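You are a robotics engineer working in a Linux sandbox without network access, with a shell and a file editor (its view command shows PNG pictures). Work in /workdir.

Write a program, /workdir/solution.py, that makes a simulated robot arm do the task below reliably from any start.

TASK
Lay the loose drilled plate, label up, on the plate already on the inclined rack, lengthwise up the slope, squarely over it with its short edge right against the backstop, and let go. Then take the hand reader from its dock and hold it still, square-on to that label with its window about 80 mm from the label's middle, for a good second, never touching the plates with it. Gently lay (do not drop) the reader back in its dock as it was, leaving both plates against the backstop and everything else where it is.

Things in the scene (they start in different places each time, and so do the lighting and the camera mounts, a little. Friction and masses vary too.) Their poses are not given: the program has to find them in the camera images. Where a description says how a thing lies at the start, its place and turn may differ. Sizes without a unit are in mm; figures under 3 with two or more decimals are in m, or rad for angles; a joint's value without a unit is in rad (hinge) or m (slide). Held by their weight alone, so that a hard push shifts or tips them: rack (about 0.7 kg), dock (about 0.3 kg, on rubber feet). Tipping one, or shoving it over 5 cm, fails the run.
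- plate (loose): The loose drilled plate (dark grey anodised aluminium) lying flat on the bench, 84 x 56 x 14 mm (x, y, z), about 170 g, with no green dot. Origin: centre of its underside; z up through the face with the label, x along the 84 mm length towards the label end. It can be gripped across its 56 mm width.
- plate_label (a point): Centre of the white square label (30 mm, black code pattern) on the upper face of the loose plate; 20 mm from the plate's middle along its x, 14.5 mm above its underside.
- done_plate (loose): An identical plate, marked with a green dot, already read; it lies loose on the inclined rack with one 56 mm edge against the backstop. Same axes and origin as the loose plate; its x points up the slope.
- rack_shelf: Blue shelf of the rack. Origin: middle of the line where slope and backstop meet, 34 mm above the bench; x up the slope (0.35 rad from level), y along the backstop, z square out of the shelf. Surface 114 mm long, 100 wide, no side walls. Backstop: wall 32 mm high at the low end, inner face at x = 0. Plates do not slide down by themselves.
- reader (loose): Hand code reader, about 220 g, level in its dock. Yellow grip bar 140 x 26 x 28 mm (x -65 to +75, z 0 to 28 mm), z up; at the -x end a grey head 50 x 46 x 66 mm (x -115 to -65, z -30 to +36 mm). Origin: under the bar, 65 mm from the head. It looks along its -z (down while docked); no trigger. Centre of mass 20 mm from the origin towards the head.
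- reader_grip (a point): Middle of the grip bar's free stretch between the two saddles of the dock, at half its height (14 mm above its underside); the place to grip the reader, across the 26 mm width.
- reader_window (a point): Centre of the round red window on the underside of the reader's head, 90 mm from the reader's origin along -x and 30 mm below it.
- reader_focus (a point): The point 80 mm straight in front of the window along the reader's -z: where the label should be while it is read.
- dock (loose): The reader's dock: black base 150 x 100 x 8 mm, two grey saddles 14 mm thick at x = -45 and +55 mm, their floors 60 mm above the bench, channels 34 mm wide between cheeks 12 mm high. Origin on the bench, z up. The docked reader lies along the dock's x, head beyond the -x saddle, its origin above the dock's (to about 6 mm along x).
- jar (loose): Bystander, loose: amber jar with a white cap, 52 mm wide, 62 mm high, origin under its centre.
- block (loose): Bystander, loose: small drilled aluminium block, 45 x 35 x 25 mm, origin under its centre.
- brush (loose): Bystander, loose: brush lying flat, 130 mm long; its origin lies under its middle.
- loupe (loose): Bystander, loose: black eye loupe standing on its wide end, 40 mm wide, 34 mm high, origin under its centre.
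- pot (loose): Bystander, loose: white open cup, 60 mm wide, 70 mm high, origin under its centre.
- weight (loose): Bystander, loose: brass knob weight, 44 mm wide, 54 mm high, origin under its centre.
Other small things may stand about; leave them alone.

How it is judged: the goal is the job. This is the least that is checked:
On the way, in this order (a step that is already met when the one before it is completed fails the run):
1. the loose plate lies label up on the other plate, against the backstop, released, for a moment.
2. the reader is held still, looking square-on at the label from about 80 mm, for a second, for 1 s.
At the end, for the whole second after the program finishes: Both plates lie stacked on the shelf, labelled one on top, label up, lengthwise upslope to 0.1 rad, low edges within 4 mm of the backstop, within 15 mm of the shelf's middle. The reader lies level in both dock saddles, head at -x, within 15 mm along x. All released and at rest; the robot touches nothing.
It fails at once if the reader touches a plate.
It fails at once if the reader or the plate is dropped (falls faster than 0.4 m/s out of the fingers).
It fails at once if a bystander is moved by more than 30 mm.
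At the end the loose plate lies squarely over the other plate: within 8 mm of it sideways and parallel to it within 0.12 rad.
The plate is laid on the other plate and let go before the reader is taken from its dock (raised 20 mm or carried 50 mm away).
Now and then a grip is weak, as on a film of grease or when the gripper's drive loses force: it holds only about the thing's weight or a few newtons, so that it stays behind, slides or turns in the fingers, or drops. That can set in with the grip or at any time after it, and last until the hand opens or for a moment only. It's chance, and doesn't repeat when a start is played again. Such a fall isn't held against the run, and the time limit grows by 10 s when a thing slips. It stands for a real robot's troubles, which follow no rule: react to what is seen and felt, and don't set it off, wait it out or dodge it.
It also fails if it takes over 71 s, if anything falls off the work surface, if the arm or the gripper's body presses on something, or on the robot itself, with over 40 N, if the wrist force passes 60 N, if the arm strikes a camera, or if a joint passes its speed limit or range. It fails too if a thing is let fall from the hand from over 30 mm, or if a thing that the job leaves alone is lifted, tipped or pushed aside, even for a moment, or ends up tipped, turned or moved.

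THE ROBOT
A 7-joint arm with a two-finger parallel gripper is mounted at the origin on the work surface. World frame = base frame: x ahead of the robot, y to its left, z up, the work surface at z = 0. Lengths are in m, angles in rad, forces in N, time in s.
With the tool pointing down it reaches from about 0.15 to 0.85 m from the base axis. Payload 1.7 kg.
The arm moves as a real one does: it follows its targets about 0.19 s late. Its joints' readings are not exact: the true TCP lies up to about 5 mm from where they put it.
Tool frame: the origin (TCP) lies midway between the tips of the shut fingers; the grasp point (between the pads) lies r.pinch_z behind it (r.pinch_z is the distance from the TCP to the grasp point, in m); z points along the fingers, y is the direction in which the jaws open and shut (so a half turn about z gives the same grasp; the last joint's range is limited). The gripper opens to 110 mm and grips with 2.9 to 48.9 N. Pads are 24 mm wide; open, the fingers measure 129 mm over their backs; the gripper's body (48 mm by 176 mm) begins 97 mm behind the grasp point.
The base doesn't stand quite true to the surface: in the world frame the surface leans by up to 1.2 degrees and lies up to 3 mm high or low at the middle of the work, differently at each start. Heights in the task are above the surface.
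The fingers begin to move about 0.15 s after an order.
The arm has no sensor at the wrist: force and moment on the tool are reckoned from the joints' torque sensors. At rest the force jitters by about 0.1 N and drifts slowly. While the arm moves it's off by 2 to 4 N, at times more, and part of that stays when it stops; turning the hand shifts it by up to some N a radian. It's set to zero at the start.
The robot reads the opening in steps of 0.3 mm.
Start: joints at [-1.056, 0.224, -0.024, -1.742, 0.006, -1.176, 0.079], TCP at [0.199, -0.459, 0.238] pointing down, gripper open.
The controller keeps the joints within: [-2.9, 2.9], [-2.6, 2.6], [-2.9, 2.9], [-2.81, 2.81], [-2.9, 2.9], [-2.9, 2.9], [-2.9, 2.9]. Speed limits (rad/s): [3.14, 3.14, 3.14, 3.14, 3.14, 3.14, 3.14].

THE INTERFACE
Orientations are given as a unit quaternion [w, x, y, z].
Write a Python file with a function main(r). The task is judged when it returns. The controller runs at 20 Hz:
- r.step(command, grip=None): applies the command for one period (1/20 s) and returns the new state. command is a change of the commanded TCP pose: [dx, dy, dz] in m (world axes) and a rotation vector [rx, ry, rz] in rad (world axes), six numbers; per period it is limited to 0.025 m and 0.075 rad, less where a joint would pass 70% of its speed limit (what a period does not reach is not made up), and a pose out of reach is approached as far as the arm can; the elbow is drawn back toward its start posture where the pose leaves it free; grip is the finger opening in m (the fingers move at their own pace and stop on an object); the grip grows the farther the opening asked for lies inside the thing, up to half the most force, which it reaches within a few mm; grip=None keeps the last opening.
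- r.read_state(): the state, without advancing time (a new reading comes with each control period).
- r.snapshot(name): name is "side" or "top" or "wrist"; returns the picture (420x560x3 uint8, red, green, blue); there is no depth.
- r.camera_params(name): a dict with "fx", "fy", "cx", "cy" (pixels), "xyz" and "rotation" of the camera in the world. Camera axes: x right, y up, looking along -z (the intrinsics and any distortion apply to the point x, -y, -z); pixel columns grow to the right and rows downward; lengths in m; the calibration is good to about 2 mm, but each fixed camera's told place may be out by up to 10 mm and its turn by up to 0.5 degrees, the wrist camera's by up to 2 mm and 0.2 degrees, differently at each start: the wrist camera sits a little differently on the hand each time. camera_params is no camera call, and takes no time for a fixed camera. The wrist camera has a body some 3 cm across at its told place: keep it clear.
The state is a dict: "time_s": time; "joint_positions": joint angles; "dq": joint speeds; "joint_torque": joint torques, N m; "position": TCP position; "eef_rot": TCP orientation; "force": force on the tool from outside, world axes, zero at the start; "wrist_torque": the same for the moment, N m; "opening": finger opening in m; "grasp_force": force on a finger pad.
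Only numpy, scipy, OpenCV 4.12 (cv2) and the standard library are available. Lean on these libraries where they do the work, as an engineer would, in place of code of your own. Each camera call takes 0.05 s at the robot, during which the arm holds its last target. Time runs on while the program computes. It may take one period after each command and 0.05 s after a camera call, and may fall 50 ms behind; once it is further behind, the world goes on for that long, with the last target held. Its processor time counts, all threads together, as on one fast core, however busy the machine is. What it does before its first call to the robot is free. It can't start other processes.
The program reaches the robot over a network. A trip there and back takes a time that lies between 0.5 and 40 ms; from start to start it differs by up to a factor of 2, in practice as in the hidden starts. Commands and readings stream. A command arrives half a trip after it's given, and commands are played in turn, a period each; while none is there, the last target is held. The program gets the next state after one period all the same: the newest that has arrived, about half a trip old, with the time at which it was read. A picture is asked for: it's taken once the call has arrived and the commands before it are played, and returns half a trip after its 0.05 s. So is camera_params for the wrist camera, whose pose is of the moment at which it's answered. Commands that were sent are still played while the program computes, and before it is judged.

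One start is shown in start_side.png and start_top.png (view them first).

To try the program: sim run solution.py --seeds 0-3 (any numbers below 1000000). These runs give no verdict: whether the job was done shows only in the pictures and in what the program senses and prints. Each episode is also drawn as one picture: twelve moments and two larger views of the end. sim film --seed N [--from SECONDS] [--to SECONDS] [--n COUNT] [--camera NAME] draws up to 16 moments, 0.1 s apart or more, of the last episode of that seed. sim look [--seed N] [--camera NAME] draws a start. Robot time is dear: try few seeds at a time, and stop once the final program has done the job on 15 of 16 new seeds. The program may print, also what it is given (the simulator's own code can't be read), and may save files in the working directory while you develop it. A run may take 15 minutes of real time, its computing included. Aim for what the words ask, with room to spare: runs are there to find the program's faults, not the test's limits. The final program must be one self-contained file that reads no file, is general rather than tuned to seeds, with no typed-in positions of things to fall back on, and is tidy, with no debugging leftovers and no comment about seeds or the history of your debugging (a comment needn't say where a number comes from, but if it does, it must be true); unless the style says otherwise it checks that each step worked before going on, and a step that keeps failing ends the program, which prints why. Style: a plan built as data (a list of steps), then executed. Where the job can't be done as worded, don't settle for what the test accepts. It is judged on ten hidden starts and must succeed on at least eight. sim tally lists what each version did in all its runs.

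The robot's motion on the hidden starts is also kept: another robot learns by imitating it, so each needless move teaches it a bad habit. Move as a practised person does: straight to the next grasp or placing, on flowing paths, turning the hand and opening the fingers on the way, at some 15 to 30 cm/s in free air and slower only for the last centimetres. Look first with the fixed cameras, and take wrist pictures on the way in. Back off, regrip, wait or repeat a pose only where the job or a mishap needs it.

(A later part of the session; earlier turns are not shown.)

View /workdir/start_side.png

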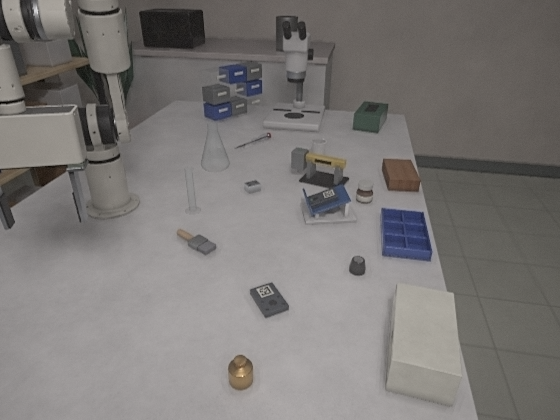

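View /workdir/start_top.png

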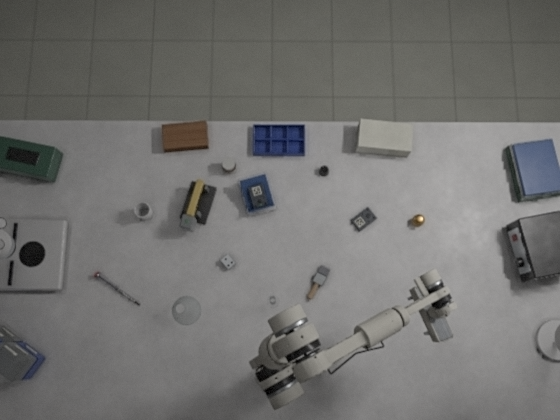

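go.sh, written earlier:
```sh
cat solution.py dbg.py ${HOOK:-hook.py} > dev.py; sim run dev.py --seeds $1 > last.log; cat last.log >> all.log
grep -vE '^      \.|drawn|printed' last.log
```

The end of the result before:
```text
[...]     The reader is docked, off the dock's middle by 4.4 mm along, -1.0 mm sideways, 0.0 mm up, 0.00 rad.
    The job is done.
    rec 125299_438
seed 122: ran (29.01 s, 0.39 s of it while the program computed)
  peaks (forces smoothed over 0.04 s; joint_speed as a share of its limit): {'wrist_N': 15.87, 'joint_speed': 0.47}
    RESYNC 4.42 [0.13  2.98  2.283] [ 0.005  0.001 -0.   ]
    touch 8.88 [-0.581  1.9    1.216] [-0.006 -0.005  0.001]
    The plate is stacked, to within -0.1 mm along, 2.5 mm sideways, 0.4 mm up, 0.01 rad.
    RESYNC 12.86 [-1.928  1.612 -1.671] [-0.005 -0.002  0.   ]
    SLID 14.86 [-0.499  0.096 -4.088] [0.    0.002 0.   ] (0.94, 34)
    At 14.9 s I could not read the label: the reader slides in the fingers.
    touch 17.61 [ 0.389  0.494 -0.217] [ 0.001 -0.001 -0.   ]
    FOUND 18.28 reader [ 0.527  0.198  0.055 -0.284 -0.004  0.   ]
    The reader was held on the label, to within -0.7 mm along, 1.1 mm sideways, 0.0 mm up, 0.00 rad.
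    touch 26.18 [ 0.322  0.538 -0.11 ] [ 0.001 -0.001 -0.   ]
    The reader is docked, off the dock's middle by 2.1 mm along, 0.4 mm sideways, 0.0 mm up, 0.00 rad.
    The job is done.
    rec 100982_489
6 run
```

```bash
cd /workdir && wc solution.py && cat solution.py | head -520
```

```bash
cd /workdir && sed -n '521,1100p' solution.py
```

```bash
cd /workdir && cat go.sh dbg.py hook.py hook_p.py a1.py; cat last.log | head -150
```

```text
 1147  6389 53020 solution.py
"""Stack the loose plate on the rack, read its label with the hand reader, and dock the reader again.

The job is the list PLAN at the end of this file. Things are found with the fixed cameras and then
measured on the way in by fitting edge models to wrist pictures. Whatever is carried is watched in
the fingers and set down by feel. Poses are 4x4 matrices in metres; models and offsets are in mm.
"""
import itertools
from collections import Counter, deque, namedtuple
from contextlib import suppress
from functools import partial

import cv2
import numpy as np
from scipy.interpolate import CubicSpline
from scipy.optimize import least_squares
from scipy.spatial.transform import Rotation, Slerp

MM = 1e-3
SLOPE = 0.35


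class Failure(Exception):
    """A step did not work."""


# ---------------------------------------------------------------- poses

def pose(xyz=(0, 0, 0), rotvec=(0, 0, 0)):
    T = np.eye(4)
    T[:3, :3] = cv2.Rodrigues(np.asarray(rotvec, float))[0]
    T[:3, 3] = xyz
    return T


def pose_from_quat(xyz, wxyz):
    return pose(xyz, Rotation.from_quat(wxyz, scalar_first=True).as_rotvec())


def shift(x=0.0, y=0.0, z=0.0):
    """A translation given in mm."""
    return pose(np.array([x, y, z]) * MM)


def turn(roll=0.0, pitch=0.0, yaw=0.0):
    return pose(rotvec=(roll, pitch, yaw))


def inv(T):
    return np.linalg.inv(T)


def apply(T, points):
    return points @ T[:3, :3].T + T[:3, 3]


def rotvec_of(T):
    return Rotation.from_matrix(T[:3, :3]).as_rotvec()


def offset(A, B):
    """Pose B as seen from A: translation in mm, rotation vector in rad."""
    D = inv(A) @ B
    return D[:3, 3] / MM, rotvec_of(D)


def apart(A, B):
    """Horizontal distance in mm."""
    return np.linalg.norm((A - B)[:2, 3]) / MM


def raised(T, height):
    up = T.copy()
    up[2, 3] = max(height, T[2, 3])
    return up


def levelled(T, pitch=0.0):
    return pose(T[:3, 3], (0, 0, np.arctan2(T[1, 0], T[0, 0]))) @ turn(pitch=pitch)


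def spun(T, yaws, about=(0, 0, 0)):
    """The pose turned by each of the yaws about the vertical through its point `about` (mm)."""
    centre = apply(T, np.multiply(about, MM))
    return [pose(centre, (0, 0, yaw)) @ pose(-centre) @ T for yaw in yaws]


def unit(v):
    return v / (np.linalg.norm(v, axis=-1, keepdims=True) + 1e-12)


# ---------------------------------------------------------------- edge models

BRIGHT = np.array([1, 1, 1]) / 3
BLUE = np.array([-1.3, 0, 1.3])
DARK_BLUE = np.array([-1, 0, 0.75])
YELLOW = np.array([0.6, 0.6, -1.2])
GREEN = np.array([-1.4, 2.0, -0.6])

# One row per edge sample. An edge shows when exactly one of its two faces looks at the camera;
# `colour` weighs red, green and blue so that the inside of the edge is the higher side.
Edges = namedtuple("Edges", "point along out face_a face_b radius colour")
# A model is a list of parts; a part's solid is the box with which it hides things.
Part = namedtuple("Part", "edges solid")


def edges(point, along, out, face_a, face_b, radius, colour):
    vectors = [np.broadcast_to(np.asarray(v, float), point.shape) for v in (along, out, face_a, face_b)]
    return Edges(point * MM, *vectors, np.full(len(point), radius * MM), np.broadcast_to(colour, point.shape))


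def join(items):
    return Edges(*map(np.concatenate, zip(*items)))


def spaced(a, b, gap):
    return np.linspace(a, b, max(7, int((b - a) / gap)) + 2)[1:-1]


def box(lo, hi, colour, radius=0.0, gap=6.0, skip=()):
    """The outline of a rounded box. `skip` lists faces (axis, sign) whose edges are left out."""
    core = {-1: np.add(lo, radius), 1: np.subtract(hi, radius)}
    axes, found = np.eye(3), []
    for k, sa, sb in itertools.product(range(3), (-1, 1), (-1, 1)):
        a, b = (k + 1) % 3, (k + 2) % 3
        if (a, sa) in skip or (b, sb) in skip or hi[k] - lo[k] < 10:
            continue
        s = spaced(core[-1][k], core[1][k], gap)
        points = np.outer(s, axes[k]) + core[sa][a] * axes[a] + core[sb][b] * axes[b]
        found.append(edges(points, axes[k], sa * axes[a] + sb * axes[b], sa * axes[a], sb * axes[b], radius, colour))
    return Part(join(found), (np.multiply(lo, MM), np.multiply(hi, MM)))


def square(centre, side, colour, gap=3.0):
    """A square mark on an upward face."""
    s, found = spaced(-side / 2, side / 2, gap), []
    for out in np.array([(1, 0, 0), (0, 1, 0), (-1, 0, 0), (0, -1, 0)]):
        along = np.cross((0, 0, 1), out)
        found.append(edges(centre + out * side / 2 + np.outer(s, along), along, out, (0, 0, 1), (0, 0, 0), 0, colour))
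    return Part(join(found), None)


def disc(centre, radius, colour, count):
    """A round mark on an upward face."""
    a = np.arange(count) * 2 * np.pi / count
    out = np.stack([np.cos(a), np.sin(a), 0 * a], 1)
    return Part(edges(centre + radius * out, np.cross((0, 0, 1), out), out, (0, 0, 1), (0, 0, 0), 0, colour), None)


def shelf(colour):
    return [box((0, -50, -5), (114, 50, 0), colour, skip=[(0, -1)]),
            box((-6, -50, -5), (0, 50, 32), colour, skip=[(2, -1)])]


def bar(gap):
    return box((-65, -13, 0), (75, 13, 28), YELLOW, 4, gap)


def head(gap):
    return box((-115, -23, -30), (-65, 23, 36), -BRIGHT, 4, gap, skip=[(0, 1)])


LABEL_CENTRE, GREEN_DOT, READER_LAMP = (20, 0, 14.5), (-33, 0, 14), (-90, 0, 38)
PLATE_FACE = [square(LABEL_CENTRE, 30, BRIGHT), disc((-20, 0, 14.2), 9, -BRIGHT, 16)] + [
    disc((x, y, 14.2), radius, -BRIGHT, 8) for x, radius in ((-8, 3), (-33, 4)) for y in (-19, 19)]
PLATE = PLATE_FACE + [box((-42, -28, 0), (42, 28, 14), -BRIGHT, 0.5)]
SHELF = shelf(DARK_BLUE)
READER = [bar(6), head(6), square(READER_LAMP, 12, GREEN)]
DOCK = [box((-70, -50, 0), (80, 50, 8), -BRIGHT, 0.5)]
# In the fingers the head is out of sight, and the bar's ends tell more than its sides.
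READER_BAR = [bar(12), head(6)._replace(edges=None)]
# What still shows from afar.
RACK_OUTLINE = shelf(BLUE) + [square((62, 0, 14.5), 30, BRIGHT, gap=4)]
PLATE_OUTLINE = [PLATE[0], PLATE[-1]]
READER_OUTLINE = [bar(6), head(3), READER[-1]]


def solids(model, T):
    return [(T, *part.solid) for part in model if part.solid]


def blocked(eye, points, solid):
    """Which of the sight lines from the eye to the points pass through a box."""
    T, lo, hi = solid
    back = inv(T)
    start = apply(back, eye)
    ray = apply(back, points) - start + 1e-12
    t0, t1 = (lo - start) / ray, (hi - start) / ray
    enter, leave = np.minimum(t0, t1).max(1), np.maximum(t0, t1).min(1)
    return (enter < leave) & (enter < 0.995) & (leave > 0)


# ---------------------------------------------------------------- pictures

Outline = namedtuple("Outline", "points pixels normals colour rounded")
Fit = namedtuple("Fit", "pose support count")  # support: the share of the edges in sight that were found
SUPPORT = 0.65

# The doubt in a guessed pose, along and about the thing's own axes (mm, rad).
STANDING = (10, 10, 8, 0.007, 0.007, 0.1)
ON_SHELF = (1, 5, 1.5, 0.003, 0.003, 0.05)
GRIPPED = (4, 3, 4, 0.007, 0.007, 0.05)
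SLIDING = (1.5, 1, 4, 0.005, 0.15, 0.005)
ANYHOW = (15, 15, 15, 0.2, 0.2, 0.2)

GAMMA = 2.2
TO_LIGHT = np.float32(np.linspace(0, 1, 256) ** GAMMA)


def camera_pose(params):
    """The camera's pose with x right, y down and z ahead."""
    return pose_from_quat(params["xyz"], params["rotation"]) @ turn(roll=np.pi)


def sample(image, pixels):
    return cv2.remap(image, pixels.astype(np.float32), None, cv2.INTER_LINEAR, borderMode=cv2.BORDER_REPLICATE)


def weigh(rgb, colour):
    return (rgb @ colour[:, :, None].astype(np.float32))[..., 0]


def forgiving(squares, reach):
    """Cauchy loss on the edges, which may be false, and plain squares on the seven priors before them."""
    soft = (reach / 2) ** 2
    rho = np.stack([soft * np.log1p(squares / soft), 1 / (1 + squares / soft), 0 * squares])
    rho[0, :7], rho[1, :7] = squares[:7], 1
    return rho


def best_fit(*fits):
    return max(fits, key=lambda fit: fit.support)


class Picture:
    """An image with its camera and, for a wrist picture, the hand's pose and the boxes that block the view."""

    def __init__(self, image, params, camera, occluders=(), hand=None):
        grey = np.median(image[::8, ::8], (0, 1))  # most of any picture is the grey bench
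        balance = np.diag(grey.mean() / grey)
        self.rgb = cv2.GaussianBlur(cv2.transform(np.float32(image), balance), (0, 0), 0.7)
        self.light = cv2.GaussianBlur(cv2.transform(cv2.LUT(image, TO_LIGHT), balance ** GAMMA), (0, 0), 0.7)
        self.focal = np.array([params["fx"], params["fy"]])
        self.centre = np.array([params["cx"], params["cy"]])
        self.camera, self.eye = camera, camera[:3, 3]
        self.scale = self.focal[0] * MM / self.eye[2]  # pixels per mm on the bench below the camera
        self.occluders, self.hand = occluders, hand

    def project(self, points):
        q = (points - self.eye) @ self.camera[:3, :3]
        return q[..., :2] / q[..., 2:] * self.focal + self.centre

    def on_plane(self, pixel, z):
        ray = self.camera[:3, :3] @ np.r_[(pixel - self.centre) / self.focal, 1]
        return self.eye + ray * (z - self.eye[2]) / ray[2]

    def in_sight(self, points, others=()):
        pixels = self.project(points)
        keep = ((pixels > 4) & (pixels < np.array(self.rgb.shape[1::-1]) - 5)).all(1)
        keep &= (points - self.eye) @ self.camera[:3, 2] > 0.03
        for solid in (*self.occluders, *others):
            keep &= ~blocked(self.eye, points, solid)
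        return keep

    def is_green(self, T, point):
        """Whether a point (mm) of a thing is green; None if it is out of sight."""
        world = apply(T, np.multiply([point], MM))
        if not self.in_sight(world)[0]:
            return None
        red, green, blue = sample(self.rgb, self.project(world)[None])[0, 0]
        return bool(green > 1.1 * max(red, blue))

    def outline(self, model, T, others=()):
        """The model's edge samples that are in sight, with their pixels and outward image normals."""
        eye, shown = apply(inv(T), self.eye), []
        for part in model:
            if (e := part.edges) is None:
                continue
            to_eye = eye - e.point
            keep = ((e.face_a * to_eye).sum(1) > 0) != ((e.face_b * to_eye).sum(1) > 0)
            keep &= np.abs((e.along * unit(to_eye)).sum(1)) < 0.88
            for other in model:
                if part.solid and other.solid and other is not part:
                    keep &= ~blocked(eye, e.point, (np.eye(4), *other.solid))
            shown.append(Edges(*(column[keep] for column in e)))
        e = join(shown)
        side = unit(np.cross(e.along, eye - e.point))
        side *= np.sign((side * e.out).sum(1))[:, None]
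        points = e.point + side * e.radius[:, None]
        pixels = self.project(apply(T, points))
        normals = unit(self.project(apply(T, points + e.along * MM)) - pixels)[:, ::-1] * (1, -1)
        normals *= np.sign((normals * (self.project(apply(T, points + side * MM)) - pixels)).sum(1))[:, None]
        keep = self.in_sight(apply(T, points), others)
        return Outline(points[keep], pixels[keep], normals[keep], e.colour[keep], e.radius[keep] > 2 * MM)

    def across(self, outline, T):
        """How far the outline's samples move along their normals, in pixels, when the thing takes pose T."""
        return ((self.project(apply(T, outline.points)) - outline.pixels) * outline.normals).sum(1)

    def nearest_edges(self, outline, reach):
        """Distance along each normal to the best matching edge, and that edge's contrast per pixel."""
        s = np.arange(-reach - 2.0, reach + 3.0)
        line = outline.pixels[:, None] + s[:, None] * outline.normals[:, None]
        # The lens blurs linear light, so a sharp edge is located in that. A rounded rim darkens
        # towards its outline, which the image's own tone curve makes up for.
        light = sample(self.light, line)
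        light *= 120 / np.sqrt(light.mean((1, 2), keepdims=True) + 1e-3)
        profile = weigh(np.where(outline.rounded[:, None, None], sample(self.rgb, line), light), outline.colour)
        fall = (profile[:, :-2] - profile[:, 2:]) / 2
        peak = (fall[:, 1:-1] >= fall[:, :-2]) & (fall[:, 1:-1] >= fall[:, 2:])
        k = np.argmax(peak * fall[:, 1:-1] / (1 + (s[2:-2] / reach) ** 2), 1)
        rows = np.arange(len(k))
        a, b, c = fall[rows, k], fall[rows, k + 1], fall[rows, k + 2]
        return s[k + 2] + np.clip((c - a) / (2 * np.maximum(2 * b - a - c, 1e-6)), -1, 1), b * peak[rows, k]

    def fit(self, model, guess, doubt, others=(), reaches=(7, 5, 3, 2), prior=None):
        """Pull the model onto the picture's edges, looking a little less far (pixels) in each round.

        A glossy rounded rim shows its colour short of its outline: by how much is a seventh unknown.
        """
        T, rim, prior = guess, 0.0, guess if prior is None else prior
        doubt = np.r_[doubt, 0.5]
        for reach in reaches:
            outline = self.outline(model, T, others)
            if len(outline.points) < 15:
                return Fit(guess, 0.0, len(outline.points))
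            distance, contrast = self.nearest_edges(outline, reach)
            distance -= rim * outline.rounded
            weight = np.sqrt(np.clip((contrast - 1.5) / 10, 0, 1)) / 0.6
            nudged = np.stack([self.across(outline, T @ pose(n[:3], n[3:])) for n in np.eye(6) * 1e-3], 1)
            slope = np.c_[nudged * np.repeat((1, 1e3), 3), outline.rounded]
            J = np.vstack([np.eye(7), slope * doubt * weight[:, None]])
            wanted = np.r_[-np.r_[(*offset(prior, T), rim)] / doubt, distance * weight]
            x = doubt * least_squares(lambda x: J @ x - wanted, np.zeros(7), lambda x: J.copy(),
                                      loss=partial(forgiving, reach=reach), max_nfev=8, ftol=1e-3).x
            T, rim = T @ pose(x[:3] * MM, x[3:6]), rim + x[6]
        found = (np.abs(distance - slope @ x) < 1.0) & (contrast > 2)
        return Fit(T, found.mean(), len(found))

    def search(self, model, poses, reach, stride=2.0, width=2.0, others=()):
        """The best of the poses, each also slid sideways by up to `reach` pixels. Returns (score, pose)."""
        steps = np.arange(-reach, reach + 1e-6, stride)
        slides = np.stack(np.meshgrid(steps, steps), -1).reshape(-1, 2)
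        best = (-1.0, poses[0])
        for T in poses:
            outline = self.outline(model, T, others)
            if len(outline.points) < 15:
                continue
            at, outward = outline.pixels[:, None] + slides, width * outline.normals[:, None]
            contrast = weigh(sample(self.rgb, at - outward) - sample(self.rgb, at + outward), outline.colour)
            score = np.tanh(contrast / 25).mean(0)
            if score.max() > best[0]:
                slid = T.copy()
                slid[:3, 3] = self.on_plane(self.project(T[:3, 3]) + slides[score.argmax()], T[2, 3])
                best = (score.max(), slid)
        return best


# ---------------------------------------------------------------- finding things without a guess

ARM_REACH = (0.15, 0.85)
LIKELY, CERTAIN = 0.35, 0.68  # search scores
DOCKED = shift(z=60)
UPRIGHT = shift(z=15.7) @ turn(pitch=0.21)  # the reader on the bench, on the edge of its head and the end of its bar


def spots(picture, response, z):
    """World points at height z under the middles of the response's humps, strongest first."""
    window = np.ones((int(50 * picture.scale) | 1,) * 2, np.uint8)
    rows, cols = np.nonzero((response >= cv2.dilate(response, window)) & (response > 0))
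    taken = np.zeros(response.shape, bool)
    for k in np.argsort(-response[rows, cols]):
        row, col = rows[k], cols[k]
        if taken[row, col] or not ARM_REACH[0] < np.hypot(*picture.on_plane((col, row), z)[:2]) < ARM_REACH[1]:
            continue
        labels = cv2.connectedComponents(np.uint8(response > response[row, col] / 2))[1]
        hump = labels == labels[row, col]
        taken |= hump
        yield picture.on_plane(np.argwhere(hump).mean(0)[::-1], z)


def find(pictures, model, response, mark, postures, count, allowed=lambda point: True):
    """Try the model at every turn, with its point `mark` (mm) on the first `count` humps of `response`.

    The response belongs to the first picture; the others help to choose among the candidates.
    Postures are the ways the thing may lie, as poses above the world's origin. Returns (score, pose).
    """
    picture, scale, rough = pictures[0], pictures[0].scale, []
    for posture in postures:
        at = apply(posture, np.multiply(mark, MM))
        for point in itertools.islice(filter(allowed, spots(picture, response, at[2])), count):
            turns = spun(pose(point - at) @ posture, np.arange(24) * np.pi / 12, mark)
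            rough.append(picture.search(model, turns, 14 * scale, 3.5 * scale, 5 * scale))
            if rough[-1][0] > CERTAIN:
                break
    fine = [(-1.0, postures[0])]
    for (_, T), half in itertools.product(sorted(rough, key=lambda found: -found[0])[:2], (0, np.pi)):
        turns = spun(T, half + np.linspace(-0.15, 0.15, 7), mark)
        score, T = picture.search(model, turns, 10 * scale, 2 * scale, max(1.2, 2 * scale))
        fine.append((np.mean([score] + [other.search(model, [T], 15, 1.5, 1.5)[0] for other in pictures[1:]]), T))
    return max(fine, key=lambda found: found[0])


def tint(picture, colour, size):
    """How much of a colour there is over patches of `size` mm."""
    strength = picture.rgb @ np.float32(colour) / (picture.rgb.sum(2) + 40)
    return cv2.blur(strength, (int(size * picture.scale) | 1,) * 2)


def find_rack(pictures):
    standing = shift(z=34) @ turn(pitch=-SLOPE)
    return find(pictures, RACK_OUTLINE, tint(pictures[0], BLUE, 100), (55, 0, 0), [standing], 4)


def find_reader(pictures, postures):
    return find(pictures, READER_OUTLINE, tint(pictures[0], YELLOW, 25), (5, 0, 14), postures, 3)


def find_plate(pictures, away_from):
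    """The label is a small light patch on a dark thing of modest size."""
    scale = pictures[0].scale

    def morph(image, operation, size):
        return cv2.morphologyEx(image, operation, np.ones((int(size * scale) | 1,) * 2, np.uint8))

    grey = cv2.GaussianBlur(pictures[0].rgb.mean(2), (0, 0), 4 * scale)
    unlabelled = morph(grey, cv2.MORPH_OPEN, 45)
    light = morph(grey, cv2.MORPH_OPEN, 15) - unlabelled
    response = cv2.GaussianBlur(light * morph(unlabelled, cv2.MORPH_BLACKHAT, 110), (0, 0), 5 * scale)
    return find(pictures, PLATE_OUTLINE, response, LABEL_CENTRE, [np.eye(4)], 14,
                lambda point: all(apart(pose(point), T) > 65 for T in away_from))


def find_plate_close_up(picture):
    """The pose of the plate without a green dot, at any tilt, from the corners of its label; or None."""
    light = cv2.adaptiveThreshold(cv2.convertScaleAbs(picture.rgb.mean(2)), 1, cv2.ADAPTIVE_THRESH_MEAN_C,
                                  cv2.THRESH_BINARY, 41, -8)
    lens = np.array([[picture.focal[0], 0, picture.centre[0]], [0, picture.focal[1], picture.centre[1]], [0, 0, 1]])
    corners = np.add(LABEL_CENTRE, [(15, 15, 0), (15, -15, 0), (-15, -15, 0), (-15, 15, 0)]) * MM
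    best = Fit(None, SUPPORT, 0)
    for contour in cv2.findContours(light, cv2.RETR_LIST, cv2.CHAIN_APPROX_SIMPLE)[0]:
        hull = cv2.convexHull(contour)
        quad = cv2.approxPolyDP(hull, 0.04 * cv2.arcLength(hull, True), True)
        if len(quad) != 4 or not 300 < cv2.contourArea(quad) < 8000:
            continue
        for k in range(4):
            pixels = np.roll(quad[:, 0], k, 0).astype(float)
            _, rotations, places, _ = cv2.solvePnPGeneric(corners, pixels, lens, None, flags=cv2.SOLVEPNP_IPPE)
            for rotation, place in zip(rotations, places):
                guess = picture.camera @ pose(place.ravel(), rotation.ravel())
                if guess[2, 2] > 0.5:
                    fit = picture.fit(PLATE_FACE, guess, ANYHOW)
                    if fit.count > 55 and picture.is_green(fit.pose, GREEN_DOT) is False:
                        best = best_fit(best, fit)
    return best.pose


# ---------------------------------------------------------------- the arm

PERIOD = 0.05
EXPOSURE = 0.05          # s: a picture is taken this long before the camera call ends
CATCH_UP = 0.3           # s that the arm needs to reach a target that has stopped
FAST, NEAR, GINGERLY, CREEP = 0.27, 0.08, 0.04, 0.015  # m/s
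ACCELERATION = 0.7       # m/s^2
TURN_LENGTH = 0.24       # m of path that one radian of turning counts as
WRIST_MIDDLE = 0.12      # the hand's yaw, from its bearing, with the last joint centred
WRIST_FREE = 2.6         # beyond this the elbow has to help with the turn
FIRM, WEAK = 21.5, 20.0  # N on a pad
BUMP = 13.0              # N against the hand's motion: it has hit something
CLEARANCE = 0.026        # m by which the open fingers are wider than the thing
FLIP = turn(roll=np.pi)  # tool frame -> hand frame, whose z points from the fingertips to the wrist

# A pose to pass, the speed on the way there, and how far from it the corner may be cut (m).
Via = namedtuple("Via", "pose speed blend", defaults=(FAST, 0.0))


def wrist_middle(q):
    return np.arctan2(q[..., 1], q[..., 0]) + WRIST_MIDDLE


def coordinates(T, yaw_near=None):
    """x, y, z, yaw, pitch, roll; the yaw is on the turn that the last joint can reach."""
    q = np.r_[T[:3, 3], Rotation.from_matrix(T[:3, :3]).as_euler("ZYX")]
    near = wrist_middle(q) if yaw_near is None else yaw_near
    q[3] = near + (q[3] - near + np.pi) % (2 * np.pi) - np.pi
    return q


def from_coordinates(q):
    return pose(q[:3], Rotation.from_euler("ZYX", q[3:]).as_rotvec())


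def round_corners(start, vias):
    """Closely spaced coordinates along the vias, and the speed limit at each."""
    corners = [start]
    for via in vias:
        q = coordinates(via.pose, corners[-1][3])
        corners.append(q if abs(q[3] - wrist_middle(q)) < np.pi + 0.25 else coordinates(via.pose))
    u = np.linspace(0, 1, 24, endpoint=False)[:, None]
    points, limits, entry = [], [], start
    for k, via in enumerate(vias, 1):
        before, here, after = corners[k - 1], corners[k], corners[min(k + 1, len(vias))]
        a, b = (here + (other - here) * min(0.5, via.blend / (np.linalg.norm((other - here)[:3]) + 1e-9))
                for other in (before, after))
        points += [entry + u * (a - entry), (1 - u) ** 2 * a + 2 * u * (1 - u) * here + u ** 2 * b]
        limits += [np.full(len(u), via.speed), np.linspace(via.speed, vias[min(k, len(vias) - 1)].speed, len(u))]
        entry = b
    points, limits = np.vstack(points + [corners[-1]]), np.r_[np.concatenate(limits), 0]
    keep = np.r_[np.linalg.norm(np.diff(points, axis=0), axis=1) > 1e-7, True]
    return points[keep], limits[keep]


def plan_path(start, vias):
    """Coordinates along the vias and the times at which to pass them, from rest to rest."""
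    points, speed = round_corners(start, vias)
    if len(points) < 3:
        return np.stack([start, points[-1]]), np.array([0, PERIOD])
    d = np.diff(points, axis=0)
    twist = points[:, 3] - wrist_middle(points)
    effort = np.interp(np.abs(twist[1:]), (WRIST_FREE, WRIST_FREE + 0.25), (1, 2))
    turning = np.maximum(np.linalg.norm(d[:, 3:], axis=1), np.abs(np.diff(twist)) * effort)
```

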